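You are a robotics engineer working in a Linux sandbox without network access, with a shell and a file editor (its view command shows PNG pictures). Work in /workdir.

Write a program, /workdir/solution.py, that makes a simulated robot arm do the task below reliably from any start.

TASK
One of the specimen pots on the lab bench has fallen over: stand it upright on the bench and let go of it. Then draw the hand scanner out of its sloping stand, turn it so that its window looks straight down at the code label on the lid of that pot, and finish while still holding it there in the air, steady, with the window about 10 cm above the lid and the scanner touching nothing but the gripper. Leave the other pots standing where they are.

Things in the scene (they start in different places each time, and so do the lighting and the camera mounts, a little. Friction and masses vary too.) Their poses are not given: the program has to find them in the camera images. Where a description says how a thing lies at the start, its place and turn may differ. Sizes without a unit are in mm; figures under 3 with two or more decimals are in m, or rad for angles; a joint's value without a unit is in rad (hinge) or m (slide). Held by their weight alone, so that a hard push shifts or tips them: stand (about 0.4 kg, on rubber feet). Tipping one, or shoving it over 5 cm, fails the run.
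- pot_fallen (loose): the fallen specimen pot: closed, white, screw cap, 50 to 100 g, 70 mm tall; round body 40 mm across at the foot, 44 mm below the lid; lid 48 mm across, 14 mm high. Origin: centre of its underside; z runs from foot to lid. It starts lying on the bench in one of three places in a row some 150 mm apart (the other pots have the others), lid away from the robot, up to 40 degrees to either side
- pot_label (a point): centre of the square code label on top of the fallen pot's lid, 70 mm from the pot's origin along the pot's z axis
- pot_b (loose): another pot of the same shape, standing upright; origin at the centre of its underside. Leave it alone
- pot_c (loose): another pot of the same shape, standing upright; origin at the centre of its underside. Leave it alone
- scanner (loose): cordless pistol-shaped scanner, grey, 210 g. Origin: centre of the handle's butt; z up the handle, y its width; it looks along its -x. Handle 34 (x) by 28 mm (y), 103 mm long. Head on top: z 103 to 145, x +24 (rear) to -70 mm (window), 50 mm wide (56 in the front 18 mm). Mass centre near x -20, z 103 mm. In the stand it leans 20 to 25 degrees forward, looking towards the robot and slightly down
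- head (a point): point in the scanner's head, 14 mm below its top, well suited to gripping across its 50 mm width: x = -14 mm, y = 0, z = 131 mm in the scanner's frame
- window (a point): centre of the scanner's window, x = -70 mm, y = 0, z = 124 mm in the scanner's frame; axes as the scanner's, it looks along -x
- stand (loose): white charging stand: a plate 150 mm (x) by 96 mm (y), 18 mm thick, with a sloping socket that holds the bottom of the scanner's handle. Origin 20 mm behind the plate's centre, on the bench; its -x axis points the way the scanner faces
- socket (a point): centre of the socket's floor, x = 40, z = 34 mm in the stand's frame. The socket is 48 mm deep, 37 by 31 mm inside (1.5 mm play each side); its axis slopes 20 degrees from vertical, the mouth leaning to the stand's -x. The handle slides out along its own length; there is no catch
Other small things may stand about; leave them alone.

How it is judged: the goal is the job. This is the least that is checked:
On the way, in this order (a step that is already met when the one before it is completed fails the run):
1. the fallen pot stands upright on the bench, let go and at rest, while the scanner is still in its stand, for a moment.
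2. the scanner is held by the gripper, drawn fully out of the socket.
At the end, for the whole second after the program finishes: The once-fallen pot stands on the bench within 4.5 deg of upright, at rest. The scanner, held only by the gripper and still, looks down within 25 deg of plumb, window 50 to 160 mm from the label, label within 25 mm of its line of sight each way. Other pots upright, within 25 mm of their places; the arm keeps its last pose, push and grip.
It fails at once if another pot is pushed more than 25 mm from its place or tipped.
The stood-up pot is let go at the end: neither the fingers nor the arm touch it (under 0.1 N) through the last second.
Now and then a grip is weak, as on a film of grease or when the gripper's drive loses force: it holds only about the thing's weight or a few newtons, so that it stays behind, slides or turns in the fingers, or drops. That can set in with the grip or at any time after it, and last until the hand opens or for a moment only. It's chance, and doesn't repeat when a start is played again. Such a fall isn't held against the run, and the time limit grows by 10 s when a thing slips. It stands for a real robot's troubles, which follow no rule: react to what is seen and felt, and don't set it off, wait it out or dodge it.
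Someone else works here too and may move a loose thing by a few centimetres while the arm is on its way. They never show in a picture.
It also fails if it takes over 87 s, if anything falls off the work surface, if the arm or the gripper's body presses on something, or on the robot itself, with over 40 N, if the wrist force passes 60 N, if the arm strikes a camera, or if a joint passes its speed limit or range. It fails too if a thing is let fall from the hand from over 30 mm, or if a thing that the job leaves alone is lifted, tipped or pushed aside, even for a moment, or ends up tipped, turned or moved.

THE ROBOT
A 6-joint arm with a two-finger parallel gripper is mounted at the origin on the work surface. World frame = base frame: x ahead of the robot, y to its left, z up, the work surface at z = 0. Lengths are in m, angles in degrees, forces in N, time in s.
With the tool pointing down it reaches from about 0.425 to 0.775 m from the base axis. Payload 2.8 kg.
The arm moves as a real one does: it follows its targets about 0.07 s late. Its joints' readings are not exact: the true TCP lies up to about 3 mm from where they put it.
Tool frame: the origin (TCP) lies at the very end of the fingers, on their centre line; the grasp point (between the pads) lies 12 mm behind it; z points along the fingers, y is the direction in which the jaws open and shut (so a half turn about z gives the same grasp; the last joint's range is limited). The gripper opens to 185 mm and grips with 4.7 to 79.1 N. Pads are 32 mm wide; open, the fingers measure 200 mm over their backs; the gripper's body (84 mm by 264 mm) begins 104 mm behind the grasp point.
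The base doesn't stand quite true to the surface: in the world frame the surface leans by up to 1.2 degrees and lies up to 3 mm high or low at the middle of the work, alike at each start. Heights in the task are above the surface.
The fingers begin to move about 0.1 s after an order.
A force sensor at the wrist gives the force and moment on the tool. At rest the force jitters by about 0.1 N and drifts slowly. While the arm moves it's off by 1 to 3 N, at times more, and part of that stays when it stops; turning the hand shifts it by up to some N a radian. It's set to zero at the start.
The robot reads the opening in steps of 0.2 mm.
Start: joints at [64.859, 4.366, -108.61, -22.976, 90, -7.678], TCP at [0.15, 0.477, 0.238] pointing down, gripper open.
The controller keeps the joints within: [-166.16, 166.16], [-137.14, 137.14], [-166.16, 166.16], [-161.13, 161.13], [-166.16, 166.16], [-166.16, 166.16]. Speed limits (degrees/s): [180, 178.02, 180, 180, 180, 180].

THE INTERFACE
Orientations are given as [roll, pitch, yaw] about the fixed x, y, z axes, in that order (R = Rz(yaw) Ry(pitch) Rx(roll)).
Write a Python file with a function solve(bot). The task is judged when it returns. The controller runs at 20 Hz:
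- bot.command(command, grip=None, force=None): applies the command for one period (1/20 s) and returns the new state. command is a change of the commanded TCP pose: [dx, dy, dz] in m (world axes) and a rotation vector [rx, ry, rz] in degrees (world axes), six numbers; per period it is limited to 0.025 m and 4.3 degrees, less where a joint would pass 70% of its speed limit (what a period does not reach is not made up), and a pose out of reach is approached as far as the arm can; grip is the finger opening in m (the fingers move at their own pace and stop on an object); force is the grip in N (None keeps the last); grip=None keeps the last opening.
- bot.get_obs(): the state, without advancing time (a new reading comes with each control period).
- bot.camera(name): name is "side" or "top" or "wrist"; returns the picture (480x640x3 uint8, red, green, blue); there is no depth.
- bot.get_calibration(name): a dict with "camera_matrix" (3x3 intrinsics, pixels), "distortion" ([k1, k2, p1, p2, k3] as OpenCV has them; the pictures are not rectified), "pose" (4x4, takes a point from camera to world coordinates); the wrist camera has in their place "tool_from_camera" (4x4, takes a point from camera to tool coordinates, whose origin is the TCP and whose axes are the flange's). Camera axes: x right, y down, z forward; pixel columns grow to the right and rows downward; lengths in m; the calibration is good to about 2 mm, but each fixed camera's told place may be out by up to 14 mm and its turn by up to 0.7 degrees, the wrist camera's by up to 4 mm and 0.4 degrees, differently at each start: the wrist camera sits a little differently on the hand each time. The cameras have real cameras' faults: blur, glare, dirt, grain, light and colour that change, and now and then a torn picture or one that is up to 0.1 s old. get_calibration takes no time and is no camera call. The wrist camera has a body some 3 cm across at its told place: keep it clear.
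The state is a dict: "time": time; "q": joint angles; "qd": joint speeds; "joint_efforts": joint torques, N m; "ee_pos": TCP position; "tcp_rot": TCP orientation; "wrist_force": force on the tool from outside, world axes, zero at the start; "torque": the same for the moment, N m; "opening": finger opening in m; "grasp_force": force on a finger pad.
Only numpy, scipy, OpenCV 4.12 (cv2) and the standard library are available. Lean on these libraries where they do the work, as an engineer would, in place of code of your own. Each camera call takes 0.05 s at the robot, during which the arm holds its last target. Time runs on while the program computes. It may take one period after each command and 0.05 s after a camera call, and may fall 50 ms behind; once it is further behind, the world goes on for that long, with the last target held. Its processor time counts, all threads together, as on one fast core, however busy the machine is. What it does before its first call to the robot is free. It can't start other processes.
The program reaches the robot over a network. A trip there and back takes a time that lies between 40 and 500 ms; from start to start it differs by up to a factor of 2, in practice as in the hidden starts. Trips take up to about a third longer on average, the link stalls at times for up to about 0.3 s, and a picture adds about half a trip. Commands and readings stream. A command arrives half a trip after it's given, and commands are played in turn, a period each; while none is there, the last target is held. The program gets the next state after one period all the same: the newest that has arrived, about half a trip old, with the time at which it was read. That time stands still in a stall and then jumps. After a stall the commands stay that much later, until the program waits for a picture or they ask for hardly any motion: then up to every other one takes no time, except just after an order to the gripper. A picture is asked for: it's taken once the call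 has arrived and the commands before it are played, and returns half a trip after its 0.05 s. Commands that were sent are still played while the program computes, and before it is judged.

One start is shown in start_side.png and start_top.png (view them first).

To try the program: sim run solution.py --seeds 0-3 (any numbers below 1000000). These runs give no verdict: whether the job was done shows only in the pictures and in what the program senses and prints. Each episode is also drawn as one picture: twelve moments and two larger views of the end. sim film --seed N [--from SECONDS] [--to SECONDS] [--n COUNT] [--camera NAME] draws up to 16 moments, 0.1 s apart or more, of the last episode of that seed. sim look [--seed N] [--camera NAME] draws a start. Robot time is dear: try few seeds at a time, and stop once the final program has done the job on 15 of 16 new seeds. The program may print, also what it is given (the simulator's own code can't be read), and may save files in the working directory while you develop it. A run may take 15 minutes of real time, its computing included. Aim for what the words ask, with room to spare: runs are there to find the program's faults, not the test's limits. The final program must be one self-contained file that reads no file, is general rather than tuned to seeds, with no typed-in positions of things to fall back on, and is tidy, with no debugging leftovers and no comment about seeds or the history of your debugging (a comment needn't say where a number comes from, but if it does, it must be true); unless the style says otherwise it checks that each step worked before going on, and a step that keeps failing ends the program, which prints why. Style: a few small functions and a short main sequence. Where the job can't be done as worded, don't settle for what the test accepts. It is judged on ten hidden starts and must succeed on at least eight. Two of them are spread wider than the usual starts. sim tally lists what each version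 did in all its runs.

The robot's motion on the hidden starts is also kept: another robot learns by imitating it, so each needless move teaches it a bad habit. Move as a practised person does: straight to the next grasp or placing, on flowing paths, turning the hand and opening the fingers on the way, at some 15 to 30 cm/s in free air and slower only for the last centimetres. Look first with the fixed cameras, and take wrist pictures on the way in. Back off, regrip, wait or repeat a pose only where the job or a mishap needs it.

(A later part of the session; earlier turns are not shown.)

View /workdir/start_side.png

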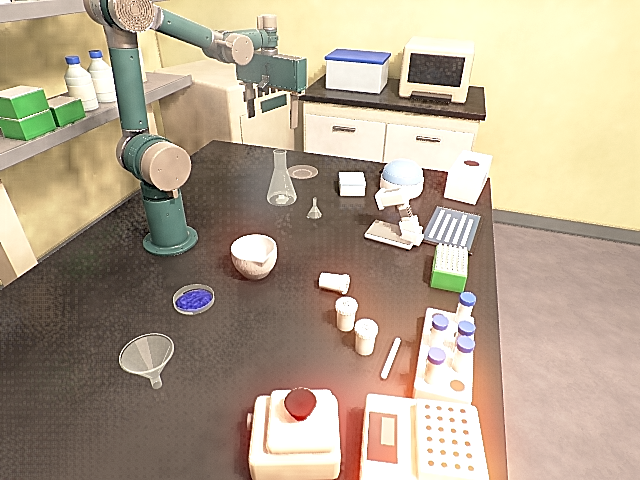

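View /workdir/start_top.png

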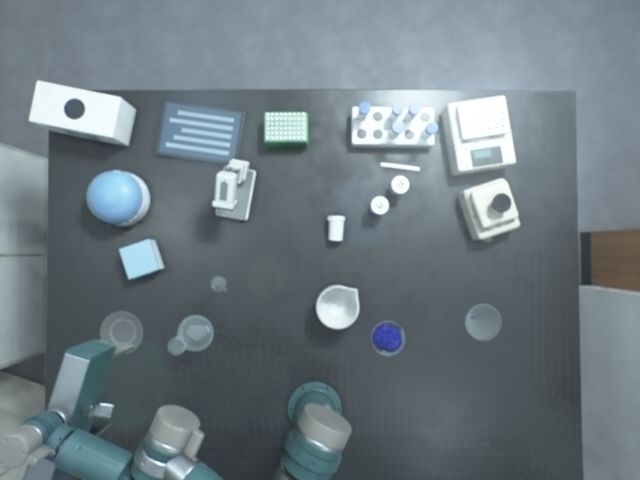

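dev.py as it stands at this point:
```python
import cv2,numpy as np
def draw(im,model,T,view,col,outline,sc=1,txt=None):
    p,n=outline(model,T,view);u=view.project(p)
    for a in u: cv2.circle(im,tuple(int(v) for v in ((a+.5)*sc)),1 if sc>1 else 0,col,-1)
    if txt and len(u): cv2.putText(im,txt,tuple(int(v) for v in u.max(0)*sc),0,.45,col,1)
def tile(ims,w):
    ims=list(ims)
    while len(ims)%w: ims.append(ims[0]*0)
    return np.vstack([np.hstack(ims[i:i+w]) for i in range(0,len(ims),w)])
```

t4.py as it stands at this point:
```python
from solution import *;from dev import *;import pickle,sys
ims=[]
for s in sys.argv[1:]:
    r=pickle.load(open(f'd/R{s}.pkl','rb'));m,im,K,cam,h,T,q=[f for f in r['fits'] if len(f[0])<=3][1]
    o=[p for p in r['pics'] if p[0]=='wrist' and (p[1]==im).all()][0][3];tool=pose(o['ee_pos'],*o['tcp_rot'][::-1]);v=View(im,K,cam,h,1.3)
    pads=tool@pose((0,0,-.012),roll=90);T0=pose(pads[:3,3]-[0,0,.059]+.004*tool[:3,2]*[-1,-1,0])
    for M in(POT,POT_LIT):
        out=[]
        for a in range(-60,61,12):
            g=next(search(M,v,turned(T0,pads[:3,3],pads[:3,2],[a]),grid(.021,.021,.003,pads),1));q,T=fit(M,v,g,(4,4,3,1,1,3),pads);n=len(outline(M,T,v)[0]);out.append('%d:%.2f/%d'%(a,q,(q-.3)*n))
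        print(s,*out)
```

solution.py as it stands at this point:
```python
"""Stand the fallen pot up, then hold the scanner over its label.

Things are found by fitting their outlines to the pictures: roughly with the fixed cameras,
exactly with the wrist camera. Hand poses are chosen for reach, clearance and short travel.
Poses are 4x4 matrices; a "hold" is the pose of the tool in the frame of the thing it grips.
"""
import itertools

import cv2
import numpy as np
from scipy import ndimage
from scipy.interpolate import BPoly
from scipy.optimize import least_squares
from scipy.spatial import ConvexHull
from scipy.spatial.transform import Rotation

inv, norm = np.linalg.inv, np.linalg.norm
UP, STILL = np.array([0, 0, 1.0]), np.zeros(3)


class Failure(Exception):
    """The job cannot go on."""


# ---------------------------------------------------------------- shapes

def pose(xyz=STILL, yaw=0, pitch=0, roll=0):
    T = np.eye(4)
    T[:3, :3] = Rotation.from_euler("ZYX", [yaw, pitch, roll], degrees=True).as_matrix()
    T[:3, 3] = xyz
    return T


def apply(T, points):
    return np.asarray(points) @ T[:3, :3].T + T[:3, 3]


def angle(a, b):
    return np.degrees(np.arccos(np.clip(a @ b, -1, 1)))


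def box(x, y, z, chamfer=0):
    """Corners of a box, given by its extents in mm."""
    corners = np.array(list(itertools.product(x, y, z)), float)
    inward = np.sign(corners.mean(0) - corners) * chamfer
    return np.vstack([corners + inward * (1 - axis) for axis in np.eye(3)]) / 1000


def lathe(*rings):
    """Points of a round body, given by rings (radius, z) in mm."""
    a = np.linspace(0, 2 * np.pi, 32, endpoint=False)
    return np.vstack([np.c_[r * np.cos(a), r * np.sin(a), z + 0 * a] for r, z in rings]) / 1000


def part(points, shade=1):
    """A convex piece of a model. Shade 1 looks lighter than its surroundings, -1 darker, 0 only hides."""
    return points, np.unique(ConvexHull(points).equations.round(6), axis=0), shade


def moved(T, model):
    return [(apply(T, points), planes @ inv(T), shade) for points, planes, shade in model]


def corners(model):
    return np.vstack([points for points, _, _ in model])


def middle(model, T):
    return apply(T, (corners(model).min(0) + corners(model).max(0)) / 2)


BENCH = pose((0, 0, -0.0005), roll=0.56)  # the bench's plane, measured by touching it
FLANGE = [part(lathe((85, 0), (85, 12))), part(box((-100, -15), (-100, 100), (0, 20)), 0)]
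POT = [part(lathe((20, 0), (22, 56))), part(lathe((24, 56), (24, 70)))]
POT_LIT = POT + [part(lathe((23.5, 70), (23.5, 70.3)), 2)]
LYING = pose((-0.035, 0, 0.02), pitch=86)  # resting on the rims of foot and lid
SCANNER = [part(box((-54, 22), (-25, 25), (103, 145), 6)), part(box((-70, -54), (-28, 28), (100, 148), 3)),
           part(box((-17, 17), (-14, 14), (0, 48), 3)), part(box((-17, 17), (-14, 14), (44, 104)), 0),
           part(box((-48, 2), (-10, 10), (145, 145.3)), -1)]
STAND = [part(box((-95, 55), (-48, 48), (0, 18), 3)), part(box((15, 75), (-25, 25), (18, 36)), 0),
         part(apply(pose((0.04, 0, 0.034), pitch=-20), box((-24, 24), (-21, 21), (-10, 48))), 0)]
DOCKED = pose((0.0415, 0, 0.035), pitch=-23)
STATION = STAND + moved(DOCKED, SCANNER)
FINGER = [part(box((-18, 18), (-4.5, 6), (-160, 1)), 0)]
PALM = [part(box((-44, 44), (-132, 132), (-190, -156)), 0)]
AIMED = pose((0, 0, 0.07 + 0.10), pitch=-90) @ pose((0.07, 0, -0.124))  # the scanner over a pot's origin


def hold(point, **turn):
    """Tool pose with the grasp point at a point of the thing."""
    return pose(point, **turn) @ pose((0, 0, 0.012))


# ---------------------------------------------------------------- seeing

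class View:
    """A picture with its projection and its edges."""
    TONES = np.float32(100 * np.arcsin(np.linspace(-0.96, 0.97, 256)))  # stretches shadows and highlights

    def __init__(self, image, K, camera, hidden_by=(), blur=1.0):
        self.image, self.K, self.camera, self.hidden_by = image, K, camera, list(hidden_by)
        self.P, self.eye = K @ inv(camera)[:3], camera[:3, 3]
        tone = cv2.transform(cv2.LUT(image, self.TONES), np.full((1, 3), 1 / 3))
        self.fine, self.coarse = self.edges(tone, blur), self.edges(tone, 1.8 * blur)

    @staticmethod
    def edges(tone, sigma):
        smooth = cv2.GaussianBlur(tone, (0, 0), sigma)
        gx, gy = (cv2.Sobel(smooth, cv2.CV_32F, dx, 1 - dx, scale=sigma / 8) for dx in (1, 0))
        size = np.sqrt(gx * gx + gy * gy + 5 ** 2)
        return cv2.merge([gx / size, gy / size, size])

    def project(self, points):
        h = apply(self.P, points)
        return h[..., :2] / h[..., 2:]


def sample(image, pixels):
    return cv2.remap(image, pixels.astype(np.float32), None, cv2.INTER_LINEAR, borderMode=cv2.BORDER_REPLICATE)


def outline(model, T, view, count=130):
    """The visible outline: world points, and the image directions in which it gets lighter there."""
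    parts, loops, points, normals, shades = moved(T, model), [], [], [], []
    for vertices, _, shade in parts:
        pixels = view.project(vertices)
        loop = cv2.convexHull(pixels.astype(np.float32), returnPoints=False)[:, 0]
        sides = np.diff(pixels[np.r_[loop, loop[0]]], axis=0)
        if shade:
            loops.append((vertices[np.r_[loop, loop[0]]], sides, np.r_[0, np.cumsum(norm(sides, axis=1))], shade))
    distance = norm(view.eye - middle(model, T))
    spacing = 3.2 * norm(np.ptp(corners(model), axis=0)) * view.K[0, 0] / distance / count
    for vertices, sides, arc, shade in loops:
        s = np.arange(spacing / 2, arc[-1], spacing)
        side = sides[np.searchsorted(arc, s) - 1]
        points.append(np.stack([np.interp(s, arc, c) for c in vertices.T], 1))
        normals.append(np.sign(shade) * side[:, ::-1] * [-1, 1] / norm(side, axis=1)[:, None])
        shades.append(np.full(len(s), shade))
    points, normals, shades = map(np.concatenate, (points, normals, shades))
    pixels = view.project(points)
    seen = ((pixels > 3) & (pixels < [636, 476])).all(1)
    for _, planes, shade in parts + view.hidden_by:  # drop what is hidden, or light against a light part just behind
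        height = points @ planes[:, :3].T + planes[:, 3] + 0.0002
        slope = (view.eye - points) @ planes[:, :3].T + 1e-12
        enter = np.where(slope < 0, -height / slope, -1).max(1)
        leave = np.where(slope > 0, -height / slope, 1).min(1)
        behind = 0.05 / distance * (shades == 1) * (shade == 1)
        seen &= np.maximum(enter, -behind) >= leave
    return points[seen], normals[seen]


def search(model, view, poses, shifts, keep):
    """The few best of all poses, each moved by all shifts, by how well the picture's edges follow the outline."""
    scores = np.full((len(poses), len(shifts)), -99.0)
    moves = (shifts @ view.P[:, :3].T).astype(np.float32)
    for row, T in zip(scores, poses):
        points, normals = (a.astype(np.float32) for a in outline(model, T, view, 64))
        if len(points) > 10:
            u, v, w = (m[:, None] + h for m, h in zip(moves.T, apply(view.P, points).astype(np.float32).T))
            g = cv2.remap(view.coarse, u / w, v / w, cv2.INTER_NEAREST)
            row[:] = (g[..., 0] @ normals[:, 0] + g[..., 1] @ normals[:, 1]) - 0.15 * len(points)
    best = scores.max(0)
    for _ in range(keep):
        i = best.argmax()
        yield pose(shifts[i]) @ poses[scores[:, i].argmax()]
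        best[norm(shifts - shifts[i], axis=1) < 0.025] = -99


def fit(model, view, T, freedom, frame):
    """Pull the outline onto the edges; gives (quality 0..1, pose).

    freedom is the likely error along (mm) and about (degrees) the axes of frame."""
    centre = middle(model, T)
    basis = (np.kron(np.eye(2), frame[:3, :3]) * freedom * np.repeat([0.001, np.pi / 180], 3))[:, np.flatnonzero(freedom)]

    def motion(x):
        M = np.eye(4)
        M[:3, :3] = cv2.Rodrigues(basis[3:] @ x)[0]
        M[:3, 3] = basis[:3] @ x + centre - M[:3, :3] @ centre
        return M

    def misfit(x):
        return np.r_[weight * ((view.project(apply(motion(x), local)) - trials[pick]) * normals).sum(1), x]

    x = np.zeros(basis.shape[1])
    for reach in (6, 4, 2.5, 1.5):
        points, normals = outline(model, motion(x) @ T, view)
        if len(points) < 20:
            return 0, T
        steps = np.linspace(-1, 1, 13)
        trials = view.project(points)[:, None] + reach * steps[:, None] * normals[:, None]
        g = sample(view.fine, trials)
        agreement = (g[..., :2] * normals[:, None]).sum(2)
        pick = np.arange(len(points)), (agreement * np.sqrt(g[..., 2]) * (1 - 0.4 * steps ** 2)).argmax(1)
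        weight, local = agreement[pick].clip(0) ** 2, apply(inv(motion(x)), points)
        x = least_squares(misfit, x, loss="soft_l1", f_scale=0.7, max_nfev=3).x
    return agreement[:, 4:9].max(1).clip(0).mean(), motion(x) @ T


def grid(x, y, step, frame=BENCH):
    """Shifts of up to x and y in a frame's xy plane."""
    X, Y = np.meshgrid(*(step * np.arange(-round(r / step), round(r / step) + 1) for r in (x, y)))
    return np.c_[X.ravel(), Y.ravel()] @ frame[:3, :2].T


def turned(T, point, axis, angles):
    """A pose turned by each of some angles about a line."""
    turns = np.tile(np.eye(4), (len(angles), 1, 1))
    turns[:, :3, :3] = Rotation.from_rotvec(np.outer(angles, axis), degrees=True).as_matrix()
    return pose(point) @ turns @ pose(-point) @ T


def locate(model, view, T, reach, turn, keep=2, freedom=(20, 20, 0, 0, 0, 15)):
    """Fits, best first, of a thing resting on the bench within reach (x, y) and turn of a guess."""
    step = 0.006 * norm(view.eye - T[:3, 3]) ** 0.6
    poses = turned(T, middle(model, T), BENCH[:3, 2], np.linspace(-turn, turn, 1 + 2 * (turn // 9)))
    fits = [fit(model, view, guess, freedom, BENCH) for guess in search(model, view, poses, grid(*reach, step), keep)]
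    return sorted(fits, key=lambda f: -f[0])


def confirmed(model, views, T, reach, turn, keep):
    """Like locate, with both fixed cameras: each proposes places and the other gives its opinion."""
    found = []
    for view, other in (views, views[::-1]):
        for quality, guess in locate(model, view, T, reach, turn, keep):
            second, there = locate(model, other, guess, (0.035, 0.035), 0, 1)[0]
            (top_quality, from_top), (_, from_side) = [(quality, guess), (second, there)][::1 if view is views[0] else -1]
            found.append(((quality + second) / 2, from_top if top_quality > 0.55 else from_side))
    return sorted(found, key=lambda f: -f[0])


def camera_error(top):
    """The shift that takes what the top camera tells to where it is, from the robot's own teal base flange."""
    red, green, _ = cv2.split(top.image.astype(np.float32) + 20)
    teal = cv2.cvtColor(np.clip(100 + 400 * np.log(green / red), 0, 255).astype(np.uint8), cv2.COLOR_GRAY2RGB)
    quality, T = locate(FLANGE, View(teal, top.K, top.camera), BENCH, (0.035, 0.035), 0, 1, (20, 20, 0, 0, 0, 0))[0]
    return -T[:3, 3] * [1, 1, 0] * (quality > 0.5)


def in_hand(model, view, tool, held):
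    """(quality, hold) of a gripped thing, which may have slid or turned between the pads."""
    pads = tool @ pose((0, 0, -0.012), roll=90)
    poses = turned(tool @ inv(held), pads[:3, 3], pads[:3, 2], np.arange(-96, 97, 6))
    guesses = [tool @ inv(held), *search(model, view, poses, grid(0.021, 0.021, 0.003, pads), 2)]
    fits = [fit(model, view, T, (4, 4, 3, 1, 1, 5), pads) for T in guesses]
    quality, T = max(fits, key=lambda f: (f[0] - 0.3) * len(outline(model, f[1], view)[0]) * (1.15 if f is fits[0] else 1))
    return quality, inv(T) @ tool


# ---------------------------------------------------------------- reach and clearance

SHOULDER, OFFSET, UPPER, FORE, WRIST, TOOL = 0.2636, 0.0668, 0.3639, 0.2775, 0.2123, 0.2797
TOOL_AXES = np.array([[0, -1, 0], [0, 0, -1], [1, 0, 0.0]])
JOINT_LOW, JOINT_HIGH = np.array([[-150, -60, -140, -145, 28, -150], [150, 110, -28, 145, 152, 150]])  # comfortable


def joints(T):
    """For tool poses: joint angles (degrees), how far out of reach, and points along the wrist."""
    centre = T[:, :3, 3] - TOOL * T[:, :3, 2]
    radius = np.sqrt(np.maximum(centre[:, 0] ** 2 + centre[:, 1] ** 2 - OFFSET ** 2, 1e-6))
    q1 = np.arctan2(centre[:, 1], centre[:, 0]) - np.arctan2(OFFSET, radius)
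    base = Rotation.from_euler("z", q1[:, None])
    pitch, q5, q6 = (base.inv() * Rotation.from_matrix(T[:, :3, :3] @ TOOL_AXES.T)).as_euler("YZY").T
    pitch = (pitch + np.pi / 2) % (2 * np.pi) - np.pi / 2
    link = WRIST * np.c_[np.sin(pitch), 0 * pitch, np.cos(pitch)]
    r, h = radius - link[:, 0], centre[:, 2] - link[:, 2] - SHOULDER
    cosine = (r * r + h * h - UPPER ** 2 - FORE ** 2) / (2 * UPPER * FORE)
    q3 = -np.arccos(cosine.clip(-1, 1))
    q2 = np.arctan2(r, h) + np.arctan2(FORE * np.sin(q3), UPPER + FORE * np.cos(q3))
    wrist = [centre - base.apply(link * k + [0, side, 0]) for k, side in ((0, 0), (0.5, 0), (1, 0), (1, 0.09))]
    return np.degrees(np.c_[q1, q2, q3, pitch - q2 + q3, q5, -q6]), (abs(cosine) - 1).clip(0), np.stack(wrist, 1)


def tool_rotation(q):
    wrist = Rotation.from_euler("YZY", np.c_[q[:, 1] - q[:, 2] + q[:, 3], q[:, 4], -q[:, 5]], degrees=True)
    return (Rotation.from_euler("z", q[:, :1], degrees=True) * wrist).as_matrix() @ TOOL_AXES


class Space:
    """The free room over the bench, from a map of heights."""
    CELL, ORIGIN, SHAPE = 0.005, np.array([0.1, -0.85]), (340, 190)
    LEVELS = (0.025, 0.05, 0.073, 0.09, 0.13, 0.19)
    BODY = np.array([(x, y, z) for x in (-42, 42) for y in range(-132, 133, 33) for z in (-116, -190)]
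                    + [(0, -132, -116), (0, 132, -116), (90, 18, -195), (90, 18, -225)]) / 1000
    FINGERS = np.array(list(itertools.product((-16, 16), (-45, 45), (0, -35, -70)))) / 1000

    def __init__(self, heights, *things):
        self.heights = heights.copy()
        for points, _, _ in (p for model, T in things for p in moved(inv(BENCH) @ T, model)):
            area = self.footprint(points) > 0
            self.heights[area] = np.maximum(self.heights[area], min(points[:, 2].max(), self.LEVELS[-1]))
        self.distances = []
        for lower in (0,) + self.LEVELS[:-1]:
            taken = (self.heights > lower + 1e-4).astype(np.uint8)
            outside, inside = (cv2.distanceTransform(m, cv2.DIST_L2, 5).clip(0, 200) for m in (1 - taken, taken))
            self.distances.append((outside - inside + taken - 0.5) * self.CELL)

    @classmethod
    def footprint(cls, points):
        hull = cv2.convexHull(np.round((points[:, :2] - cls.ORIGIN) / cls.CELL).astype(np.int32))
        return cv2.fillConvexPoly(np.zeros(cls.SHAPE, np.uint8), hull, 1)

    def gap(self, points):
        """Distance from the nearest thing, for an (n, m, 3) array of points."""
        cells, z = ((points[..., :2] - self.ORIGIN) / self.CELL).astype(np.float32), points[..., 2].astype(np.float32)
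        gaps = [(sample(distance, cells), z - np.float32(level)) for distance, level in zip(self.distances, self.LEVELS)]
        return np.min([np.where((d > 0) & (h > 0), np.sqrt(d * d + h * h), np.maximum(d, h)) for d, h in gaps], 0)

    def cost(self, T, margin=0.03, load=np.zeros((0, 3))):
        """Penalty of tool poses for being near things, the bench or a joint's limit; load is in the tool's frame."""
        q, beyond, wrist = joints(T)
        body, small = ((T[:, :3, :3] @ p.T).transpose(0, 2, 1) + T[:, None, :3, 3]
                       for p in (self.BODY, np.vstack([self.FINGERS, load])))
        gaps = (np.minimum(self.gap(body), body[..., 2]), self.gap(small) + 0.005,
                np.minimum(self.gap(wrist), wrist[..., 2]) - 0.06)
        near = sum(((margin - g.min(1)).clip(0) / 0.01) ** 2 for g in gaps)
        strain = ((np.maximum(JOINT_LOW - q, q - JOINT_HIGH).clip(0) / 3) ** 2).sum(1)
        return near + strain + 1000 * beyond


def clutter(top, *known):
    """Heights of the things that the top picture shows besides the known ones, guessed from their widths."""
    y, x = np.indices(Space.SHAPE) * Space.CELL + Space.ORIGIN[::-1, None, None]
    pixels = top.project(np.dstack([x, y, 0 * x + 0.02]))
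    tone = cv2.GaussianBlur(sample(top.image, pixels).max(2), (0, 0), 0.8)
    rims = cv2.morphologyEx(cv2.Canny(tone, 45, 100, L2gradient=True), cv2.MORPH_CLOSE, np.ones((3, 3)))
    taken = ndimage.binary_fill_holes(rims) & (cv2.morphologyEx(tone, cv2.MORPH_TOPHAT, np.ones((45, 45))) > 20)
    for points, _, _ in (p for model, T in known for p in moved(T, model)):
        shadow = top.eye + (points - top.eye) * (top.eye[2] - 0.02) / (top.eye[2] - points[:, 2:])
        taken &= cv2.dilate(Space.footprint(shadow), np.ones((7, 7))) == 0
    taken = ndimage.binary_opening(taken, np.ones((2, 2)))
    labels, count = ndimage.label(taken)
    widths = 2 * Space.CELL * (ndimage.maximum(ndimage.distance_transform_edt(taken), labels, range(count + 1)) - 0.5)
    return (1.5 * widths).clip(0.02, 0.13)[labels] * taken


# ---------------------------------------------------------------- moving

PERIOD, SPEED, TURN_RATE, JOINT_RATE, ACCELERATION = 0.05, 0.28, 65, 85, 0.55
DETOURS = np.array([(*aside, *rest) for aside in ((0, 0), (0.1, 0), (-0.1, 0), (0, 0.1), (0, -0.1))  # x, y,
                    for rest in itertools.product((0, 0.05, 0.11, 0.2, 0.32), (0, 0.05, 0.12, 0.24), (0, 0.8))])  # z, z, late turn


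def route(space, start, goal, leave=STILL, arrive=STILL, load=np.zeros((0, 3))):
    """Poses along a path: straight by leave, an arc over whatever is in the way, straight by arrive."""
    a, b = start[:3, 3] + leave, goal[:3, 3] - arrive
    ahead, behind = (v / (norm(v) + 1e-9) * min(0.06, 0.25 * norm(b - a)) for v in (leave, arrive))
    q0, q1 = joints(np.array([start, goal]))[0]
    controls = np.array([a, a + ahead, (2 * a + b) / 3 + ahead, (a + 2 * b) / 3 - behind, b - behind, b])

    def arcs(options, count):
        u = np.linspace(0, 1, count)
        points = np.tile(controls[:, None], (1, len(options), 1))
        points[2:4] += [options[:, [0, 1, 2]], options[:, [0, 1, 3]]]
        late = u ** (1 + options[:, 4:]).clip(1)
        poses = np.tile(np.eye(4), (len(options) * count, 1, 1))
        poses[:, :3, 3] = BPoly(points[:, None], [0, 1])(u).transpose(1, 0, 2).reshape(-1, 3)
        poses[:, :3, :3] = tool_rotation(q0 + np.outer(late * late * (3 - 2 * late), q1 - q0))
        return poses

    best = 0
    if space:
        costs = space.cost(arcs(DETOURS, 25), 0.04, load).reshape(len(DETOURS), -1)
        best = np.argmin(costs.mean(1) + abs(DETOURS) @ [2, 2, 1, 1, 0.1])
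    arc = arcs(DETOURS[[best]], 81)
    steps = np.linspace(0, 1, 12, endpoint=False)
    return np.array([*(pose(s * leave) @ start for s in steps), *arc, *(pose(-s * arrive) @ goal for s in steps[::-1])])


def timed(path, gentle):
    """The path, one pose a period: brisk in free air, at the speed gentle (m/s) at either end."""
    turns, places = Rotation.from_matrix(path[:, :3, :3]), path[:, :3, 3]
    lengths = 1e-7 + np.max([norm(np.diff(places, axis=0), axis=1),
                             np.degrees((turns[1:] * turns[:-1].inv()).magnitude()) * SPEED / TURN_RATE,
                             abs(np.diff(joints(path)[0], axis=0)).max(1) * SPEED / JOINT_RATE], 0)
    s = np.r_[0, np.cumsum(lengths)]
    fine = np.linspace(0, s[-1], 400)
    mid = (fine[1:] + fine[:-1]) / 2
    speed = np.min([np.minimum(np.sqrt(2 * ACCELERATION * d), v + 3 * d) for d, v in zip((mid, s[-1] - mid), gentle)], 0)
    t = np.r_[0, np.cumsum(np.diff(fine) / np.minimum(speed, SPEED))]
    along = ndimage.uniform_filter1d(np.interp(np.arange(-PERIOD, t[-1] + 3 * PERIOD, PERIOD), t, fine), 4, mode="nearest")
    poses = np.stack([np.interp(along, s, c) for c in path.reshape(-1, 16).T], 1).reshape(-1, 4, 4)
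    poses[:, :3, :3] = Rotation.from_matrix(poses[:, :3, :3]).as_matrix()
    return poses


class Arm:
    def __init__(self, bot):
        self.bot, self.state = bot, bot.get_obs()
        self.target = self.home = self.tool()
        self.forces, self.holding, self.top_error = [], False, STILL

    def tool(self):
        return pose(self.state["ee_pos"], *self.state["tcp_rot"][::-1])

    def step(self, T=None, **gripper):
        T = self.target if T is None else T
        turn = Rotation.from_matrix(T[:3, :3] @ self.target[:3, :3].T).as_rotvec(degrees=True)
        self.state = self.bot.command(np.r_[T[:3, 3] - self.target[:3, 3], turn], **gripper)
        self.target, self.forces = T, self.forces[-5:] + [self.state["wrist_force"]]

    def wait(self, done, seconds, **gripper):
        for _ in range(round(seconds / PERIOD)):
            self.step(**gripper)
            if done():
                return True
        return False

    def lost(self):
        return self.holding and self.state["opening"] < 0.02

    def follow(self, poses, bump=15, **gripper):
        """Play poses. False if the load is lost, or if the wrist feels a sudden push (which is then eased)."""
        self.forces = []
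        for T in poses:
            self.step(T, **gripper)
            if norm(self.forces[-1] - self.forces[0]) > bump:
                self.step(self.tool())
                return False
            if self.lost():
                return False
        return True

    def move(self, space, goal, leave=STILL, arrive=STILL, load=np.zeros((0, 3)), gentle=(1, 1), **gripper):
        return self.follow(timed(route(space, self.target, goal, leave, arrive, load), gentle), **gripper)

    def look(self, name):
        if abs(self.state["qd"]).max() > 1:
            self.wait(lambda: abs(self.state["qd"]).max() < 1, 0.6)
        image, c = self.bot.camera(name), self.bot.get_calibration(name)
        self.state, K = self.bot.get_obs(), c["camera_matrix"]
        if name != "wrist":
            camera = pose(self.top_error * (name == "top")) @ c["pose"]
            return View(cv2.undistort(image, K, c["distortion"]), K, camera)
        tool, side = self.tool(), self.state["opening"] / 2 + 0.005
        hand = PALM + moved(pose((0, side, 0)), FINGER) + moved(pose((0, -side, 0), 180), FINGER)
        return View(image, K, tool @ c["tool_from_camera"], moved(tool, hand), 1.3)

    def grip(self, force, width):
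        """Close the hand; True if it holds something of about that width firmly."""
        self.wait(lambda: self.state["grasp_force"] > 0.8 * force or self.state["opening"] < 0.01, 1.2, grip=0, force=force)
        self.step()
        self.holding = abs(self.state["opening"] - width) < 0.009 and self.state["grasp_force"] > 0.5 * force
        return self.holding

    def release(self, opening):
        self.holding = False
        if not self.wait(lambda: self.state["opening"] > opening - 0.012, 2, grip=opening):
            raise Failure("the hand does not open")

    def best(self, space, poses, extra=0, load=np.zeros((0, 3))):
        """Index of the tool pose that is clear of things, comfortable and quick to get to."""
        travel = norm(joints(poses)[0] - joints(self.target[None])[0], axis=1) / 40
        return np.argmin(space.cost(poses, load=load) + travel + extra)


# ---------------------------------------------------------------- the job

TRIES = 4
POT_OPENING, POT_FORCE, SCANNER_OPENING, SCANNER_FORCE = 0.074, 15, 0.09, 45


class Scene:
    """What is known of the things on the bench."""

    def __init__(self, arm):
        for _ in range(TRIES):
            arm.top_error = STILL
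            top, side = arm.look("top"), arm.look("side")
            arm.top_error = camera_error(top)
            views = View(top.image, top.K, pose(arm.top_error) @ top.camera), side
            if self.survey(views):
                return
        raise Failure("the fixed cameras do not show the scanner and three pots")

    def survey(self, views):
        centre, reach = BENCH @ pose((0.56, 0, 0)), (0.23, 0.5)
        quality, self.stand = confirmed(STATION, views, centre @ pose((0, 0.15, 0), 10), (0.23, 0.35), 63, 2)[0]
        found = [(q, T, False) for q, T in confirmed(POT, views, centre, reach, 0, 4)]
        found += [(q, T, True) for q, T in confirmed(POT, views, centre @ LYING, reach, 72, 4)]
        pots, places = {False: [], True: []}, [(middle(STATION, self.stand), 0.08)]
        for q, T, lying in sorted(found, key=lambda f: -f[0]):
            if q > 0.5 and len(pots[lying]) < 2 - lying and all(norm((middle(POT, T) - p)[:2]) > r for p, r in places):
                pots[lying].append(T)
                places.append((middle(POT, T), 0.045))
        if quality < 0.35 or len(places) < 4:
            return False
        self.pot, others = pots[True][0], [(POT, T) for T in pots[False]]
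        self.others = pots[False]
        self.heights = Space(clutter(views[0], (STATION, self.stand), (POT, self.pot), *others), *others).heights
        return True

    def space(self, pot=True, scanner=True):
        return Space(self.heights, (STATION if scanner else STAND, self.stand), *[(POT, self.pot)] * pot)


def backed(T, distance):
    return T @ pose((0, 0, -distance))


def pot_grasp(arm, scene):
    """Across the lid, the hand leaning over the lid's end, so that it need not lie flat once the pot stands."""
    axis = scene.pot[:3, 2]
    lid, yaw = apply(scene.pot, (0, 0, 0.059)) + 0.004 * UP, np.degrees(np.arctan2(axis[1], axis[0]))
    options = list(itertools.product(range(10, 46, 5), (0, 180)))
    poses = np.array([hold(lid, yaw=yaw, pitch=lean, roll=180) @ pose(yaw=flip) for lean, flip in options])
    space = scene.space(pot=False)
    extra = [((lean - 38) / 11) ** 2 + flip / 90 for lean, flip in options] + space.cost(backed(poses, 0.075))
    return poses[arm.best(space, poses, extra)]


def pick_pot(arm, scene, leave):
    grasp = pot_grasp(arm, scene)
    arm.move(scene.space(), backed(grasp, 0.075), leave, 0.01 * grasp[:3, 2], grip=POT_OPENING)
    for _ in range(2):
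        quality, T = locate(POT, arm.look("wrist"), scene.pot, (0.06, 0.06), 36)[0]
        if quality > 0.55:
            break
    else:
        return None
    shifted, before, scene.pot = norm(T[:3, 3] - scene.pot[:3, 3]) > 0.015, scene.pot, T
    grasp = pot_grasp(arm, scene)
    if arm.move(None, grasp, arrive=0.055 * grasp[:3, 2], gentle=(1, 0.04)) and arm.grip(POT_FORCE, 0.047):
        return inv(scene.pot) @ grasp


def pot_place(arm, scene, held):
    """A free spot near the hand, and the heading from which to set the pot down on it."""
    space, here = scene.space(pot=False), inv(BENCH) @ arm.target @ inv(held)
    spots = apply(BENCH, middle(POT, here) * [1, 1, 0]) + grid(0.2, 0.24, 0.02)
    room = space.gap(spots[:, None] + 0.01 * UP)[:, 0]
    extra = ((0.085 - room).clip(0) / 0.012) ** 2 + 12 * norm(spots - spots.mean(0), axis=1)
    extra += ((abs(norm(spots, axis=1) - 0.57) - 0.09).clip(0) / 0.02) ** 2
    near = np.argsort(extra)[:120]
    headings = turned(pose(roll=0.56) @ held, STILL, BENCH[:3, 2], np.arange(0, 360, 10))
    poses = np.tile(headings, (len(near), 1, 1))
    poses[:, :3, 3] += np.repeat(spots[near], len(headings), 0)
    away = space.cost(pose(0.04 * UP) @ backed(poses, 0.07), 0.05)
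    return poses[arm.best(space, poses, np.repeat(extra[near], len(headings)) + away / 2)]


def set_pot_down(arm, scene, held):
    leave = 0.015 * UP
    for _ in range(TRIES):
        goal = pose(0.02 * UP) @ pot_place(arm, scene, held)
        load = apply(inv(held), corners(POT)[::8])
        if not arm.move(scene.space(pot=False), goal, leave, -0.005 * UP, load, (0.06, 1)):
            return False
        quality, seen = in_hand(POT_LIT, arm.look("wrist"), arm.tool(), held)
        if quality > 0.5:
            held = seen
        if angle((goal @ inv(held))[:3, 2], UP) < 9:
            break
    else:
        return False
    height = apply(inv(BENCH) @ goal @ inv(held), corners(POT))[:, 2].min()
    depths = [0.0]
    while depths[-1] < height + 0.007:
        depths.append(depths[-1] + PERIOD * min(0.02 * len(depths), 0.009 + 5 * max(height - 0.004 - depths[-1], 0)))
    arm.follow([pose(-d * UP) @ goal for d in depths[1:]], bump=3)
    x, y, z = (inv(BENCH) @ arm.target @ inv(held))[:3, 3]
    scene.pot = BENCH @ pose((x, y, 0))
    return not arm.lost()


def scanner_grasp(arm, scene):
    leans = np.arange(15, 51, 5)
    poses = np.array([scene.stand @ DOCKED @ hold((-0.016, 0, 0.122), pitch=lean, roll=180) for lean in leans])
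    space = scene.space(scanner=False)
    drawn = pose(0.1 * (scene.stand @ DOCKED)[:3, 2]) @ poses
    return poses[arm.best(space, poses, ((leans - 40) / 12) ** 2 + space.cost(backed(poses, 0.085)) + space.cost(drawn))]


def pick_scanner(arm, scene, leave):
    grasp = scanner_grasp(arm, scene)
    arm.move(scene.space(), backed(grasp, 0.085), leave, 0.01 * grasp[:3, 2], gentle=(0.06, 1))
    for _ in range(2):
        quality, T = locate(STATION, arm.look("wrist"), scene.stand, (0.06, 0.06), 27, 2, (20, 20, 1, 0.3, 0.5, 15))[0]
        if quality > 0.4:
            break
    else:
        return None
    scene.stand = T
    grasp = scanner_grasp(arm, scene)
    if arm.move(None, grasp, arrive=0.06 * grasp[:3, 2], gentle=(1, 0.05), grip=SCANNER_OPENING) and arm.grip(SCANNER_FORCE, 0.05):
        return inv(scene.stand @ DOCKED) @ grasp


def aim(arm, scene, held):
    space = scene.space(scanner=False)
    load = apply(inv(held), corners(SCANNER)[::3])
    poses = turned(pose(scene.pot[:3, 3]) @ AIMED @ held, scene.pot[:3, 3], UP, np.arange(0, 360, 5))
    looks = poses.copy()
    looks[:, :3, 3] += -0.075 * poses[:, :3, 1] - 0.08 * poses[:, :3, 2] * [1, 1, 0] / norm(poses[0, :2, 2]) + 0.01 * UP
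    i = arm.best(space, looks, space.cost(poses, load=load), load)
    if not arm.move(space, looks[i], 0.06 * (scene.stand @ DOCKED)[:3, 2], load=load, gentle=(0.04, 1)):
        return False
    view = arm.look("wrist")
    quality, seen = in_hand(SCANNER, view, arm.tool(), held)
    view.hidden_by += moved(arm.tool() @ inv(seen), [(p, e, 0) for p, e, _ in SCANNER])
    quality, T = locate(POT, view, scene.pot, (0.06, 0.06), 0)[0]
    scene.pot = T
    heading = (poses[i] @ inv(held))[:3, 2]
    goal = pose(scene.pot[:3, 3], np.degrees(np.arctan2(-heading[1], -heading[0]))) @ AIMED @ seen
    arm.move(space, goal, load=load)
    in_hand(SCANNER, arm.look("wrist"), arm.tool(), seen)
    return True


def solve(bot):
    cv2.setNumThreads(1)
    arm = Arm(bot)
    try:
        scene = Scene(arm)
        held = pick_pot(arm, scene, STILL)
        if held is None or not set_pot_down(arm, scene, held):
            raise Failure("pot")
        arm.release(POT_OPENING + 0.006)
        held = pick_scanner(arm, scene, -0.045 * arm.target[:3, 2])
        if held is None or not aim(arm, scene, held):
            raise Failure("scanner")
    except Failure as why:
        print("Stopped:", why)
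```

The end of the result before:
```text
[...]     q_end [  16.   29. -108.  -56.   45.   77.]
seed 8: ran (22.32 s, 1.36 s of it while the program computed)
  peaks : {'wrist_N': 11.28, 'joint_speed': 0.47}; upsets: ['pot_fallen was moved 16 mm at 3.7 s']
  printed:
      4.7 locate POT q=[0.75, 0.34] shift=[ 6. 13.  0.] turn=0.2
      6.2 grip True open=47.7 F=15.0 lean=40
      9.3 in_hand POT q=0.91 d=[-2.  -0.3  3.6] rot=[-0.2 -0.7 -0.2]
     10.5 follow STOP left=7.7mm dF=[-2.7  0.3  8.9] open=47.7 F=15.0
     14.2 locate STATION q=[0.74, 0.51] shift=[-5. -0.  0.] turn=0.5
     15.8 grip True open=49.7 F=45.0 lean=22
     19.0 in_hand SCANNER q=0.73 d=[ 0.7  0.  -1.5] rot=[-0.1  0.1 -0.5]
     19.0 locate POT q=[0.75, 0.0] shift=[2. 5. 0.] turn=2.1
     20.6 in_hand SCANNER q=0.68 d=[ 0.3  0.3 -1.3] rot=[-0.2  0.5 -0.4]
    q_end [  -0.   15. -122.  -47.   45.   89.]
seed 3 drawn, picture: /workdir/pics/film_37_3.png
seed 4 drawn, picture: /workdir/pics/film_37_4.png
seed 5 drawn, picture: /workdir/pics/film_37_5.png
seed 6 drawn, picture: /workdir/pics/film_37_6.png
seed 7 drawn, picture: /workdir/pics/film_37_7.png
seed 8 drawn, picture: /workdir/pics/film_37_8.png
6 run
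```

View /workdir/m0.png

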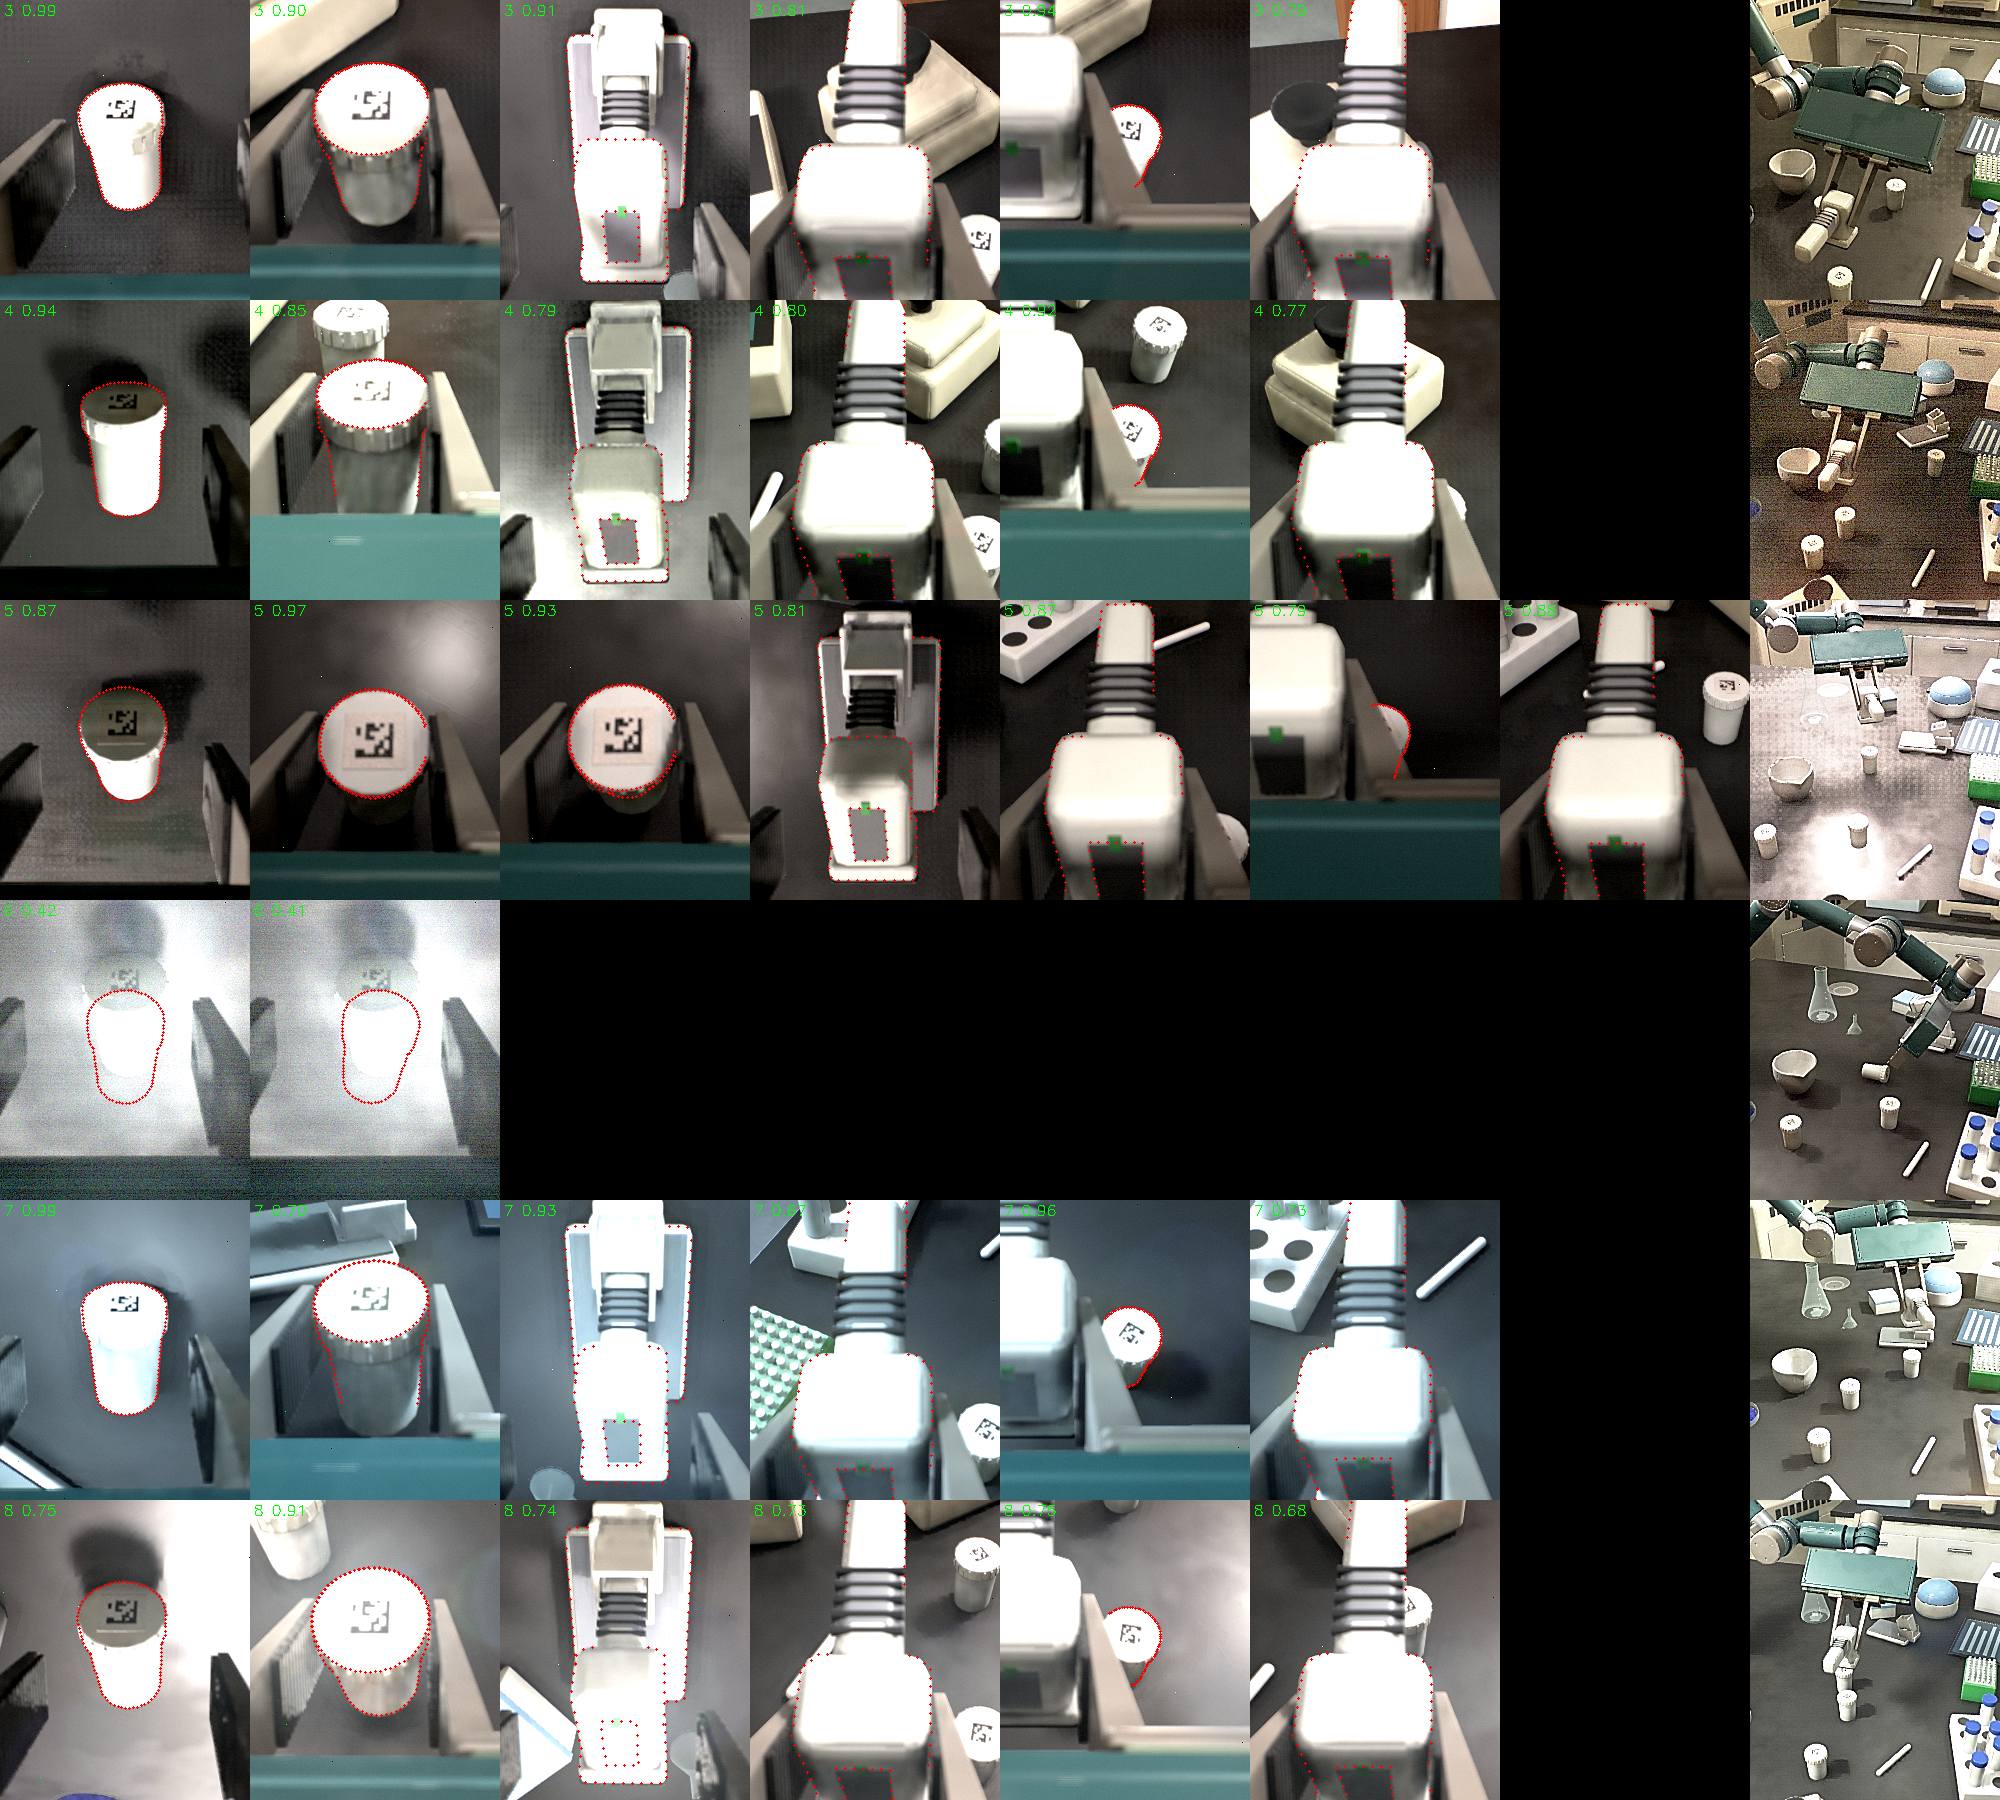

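```bash
cd /workdir; python3 - <<'E'
s=open('solution.py').read()
s=s.replace('''def search(model''','''def support(g, normals):
    """How well edges g (n, m, 3) follow m outline points. In glare a stretch may be darker instead of lighter."""
    along = cv2.blur(g[..., 0] * normals[:, 0] + g[..., 1] * normals[:, 1], (5, 1))
    return np.maximum(along, -0.65 * along)


def search(model''')
s=s.replace("(g[..., 0] @ normals[:, 0] + g[..., 1] @ normals[:, 1]) - 0.15 * len(points)","(support(g, normals) - 0.2).sum(1)")
a=s.index("    for reach in (6, 4");b=s.index("def grid(")
s=s[:a]+'''    steps = np.linspace(-1, 1, 17)[:, None]
    for reach in (6, 5, 3, 3):
        points, normals = outline(model, motion(x) @ T, view)
        if len(points) < 20:
            return 0, T
        trials = view.project(points) + reach * steps[..., None] * normals
        g = sample(view.fine, trials)
        agreement = support(g, normals)
        pick = (agreement * np.sqrt(g[..., 2]) * (1 - 0.2 * steps ** 2)).argmax(0), np.arange(len(points))
        weight, local = agreement[pick] ** 2, apply(inv(motion(x)), points)
        x = least_squares(misfit, x, loss="soft_l1", f_scale=0.7, max_nfev=3).x
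    return np.mean(agreement[pick] * np.exp(-(offsets(x) / 2.5) ** 2)), motion(x) @ T


'''+s[b:]
s=s.replace('''    def misfit(x):
        return np.r_[weight * ((view.project(apply(motion(x), local)) - trials[pick]) * normals).sum(1), x]
''','''    def offsets(x):
        return ((view.project(apply(motion(x), local)) - trials[pick]) * normals).sum(1)

    def misfit(x):
        return np.r_[weight * offsets(x), x]
''')
s=s.replace("POT_LIT = POT + [part(lathe((23.5, 70), (23.5, 70.3)), 2)]","POT_LIT = [POT[0], (*POT[1][:2], 0), part(lathe((23.7, 70), (23.7, 70.3)), 2)]\nPOT_SHADED = [POT[0], (*POT[1][:2], 0), part(lathe((23.7, 70), (23.7, 70.3)), -1)]")
open('solution.py','w').write(s)
E
cat > t5.py <<'E'
from solution import *;from dev import *;import pickle,sys
ims=[]
for s in sys.argv[1:]:
    r=pickle.load(open(f'd/R{s}.pkl','rb'));m,im,K,cam,h,T,q=r['fits'][0];out=[]
    for M,b in((POT,1.3),(POT,2),(POT_SHADED,1.3),(POT_SHADED,2),(POT+POT_SHADED[2:],1.3)):
        v=View(im,K,cam,h,b);f=locate(M,v,T,(.06,.06),18,3);out.append((np.round([a[0] for a in f],2),((f[0][1]-T)[:2,3]*1e3).round()))
        if s=='6':o=im[:,:,::-1].copy();draw(o,M,f[0][1],v,(0,0,255),outline);ims.append(o[:400,120:480])
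    print(s,*[str(a)+str(b) for a,b in out])
cv2.imwrite('m0.png',np.hstack(ims))
E
python3 t4.py 0 1 2 3 4 5 7 8 | awk 'NR%2==0'; python3 t5.py 0 1 2 3 4 5 6 7 8
```

View /workdir/m0.png

```text
0 -60:0.46/15 -48:0.63/28 -36:0.65/30 -24:0.61/25 -12:0.66/27 0:0.72/38 12:0.34/3 24:0.30/0 36:0.31/0 48:0.27/-2 60:0.31/0
1 -60:0.53/20 -48:0.66/30 -36:0.82/34 -24:0.85/42 -12:0.85/48 0:0.85/48 12:0.71/37 24:0.52/19 36:0.52/17 48:0.47/9 60:0.41/9
2 -60:0.43/11 -48:0.45/13 -36:0.47/15 -24:0.52/19 -12:0.87/46 0:0.87/46 12:0.54/18 24:0.52/17 36:0.57/17 48:0.33/2 60:0.41/8
3 -60:0.62/31 -48:0.49/18 -36:0.68/36 -24:0.77/40 -12:0.91/52 0:0.90/52 12:0.72/36 24:0.60/26 36:0.47/14 48:0.40/6 60:0.40/8
4 -60:0.39/8 -48:0.45/10 -36:0.40/8 -24:0.68/29 -12:0.81/39 0:0.80/39 12:0.52/17 24:0.54/15 36:0.43/11 48:0.43/11 60:0.44/11
5 -60:0.41/8 -48:0.68/32 -36:0.70/34 -24:0.92/51 -12:0.82/44 0:0.83/45 12:0.71/35 24:0.44/12 36:0.46/12 48:0.40/8 60:0.32/1
7 -60:0.46/12 -48:0.43/10 -36:0.43/11 -24:0.65/31 -12:0.64/29 0:0.73/36 12:0.53/17 24:0.57/18 36:0.34/2 48:0.32/1 60:0.37/5
8 -60:0.69/37 -48:0.68/37 -36:0.70/38 -24:0.67/28 -12:0.86/55 0:0.91/60 12:0.91/61 24:0.49/16 36:0.49/16 48:0.35/4 60:0.38/4
0 [0.78 0.29 0.16][-0. -0.] [0.78 0.33 0.18][-0.  0.] [0.77 0.43 0.35][ 1. -1.] [0.79 0.45 0.38][ 1. -1.] [0.75 0.44 0.3 ][ 0. -1.]
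1 [0.86 0.28 0.21][ 0. -0.] [0.87 0.34 0.24][-0. -0.] [0.79 0.27 0.22][1. 1.] [0.79 0.28 0.25][1. 1.] [0.79 0.33 0.19][1. 0.]
2 [0.89 0.34 0.17][-0.  0.] [0.91 0.38 0.3 ][-0.  0.] [0.61 0.25 0.24][0. 0.] [0.34 0.29 0.29][0. 3.] [0.68 0.27 0.23][-0.  0.]
3 [0.93 0.43 0.31][-0.  0.] [0.95 0.36 0.32][-0.  0.] [0.64 0.35 0.3 ][-0. -0.] [0.65 0.26 0.24][-0.  0.] [0.72 0.3  0.22][0. 0.]
4 [0.85 0.29 0.24][-0. -0.] [0.85 0.31 0.27][-0. -0.] [0.77 0.36 0.28][ 0. -0.] [0.77 0.4  0.34][ 0. -0.] [0.78 0.25 0.25][-0. -0.]
5 [0.76 0.25 0.2 ][-0.  0.] [0.77 0.29 0.21][-0.  0.] [0.66 0.28 0.19][ 3. -0.] [0.66 0.41 0.23][ 3. -0.] [0.63 0.28 0.27][ 2. -0.]
6 [0.33 0.23 0.21][ 0. -0.] [0.4  0.31 0.27][ 0. -1.] [0.53 0.36 0.21][34. -7.] [0.56 0.3  0.25][34. -7.] [0.43 0.25 0.21][34. -7.]
7 [0.94 0.39 0.1 ][0. 0.] [0.95 0.45 0.35][0. 0.] [0.63 0.26 0.25][0. 0.] [0.64 0.29 0.28][0. 0.] [0.71 0.2  0.11][-0.  0.]
8 [0.76 0.31 0.24][-0. -0.] [0.76 0.32 0.26][-0.  0.] [0.77 0.39 0.19][1. 1.] [0.79 0.45 0.28][1. 1.] [0.71 0.38 0.22][1. 0.]
```

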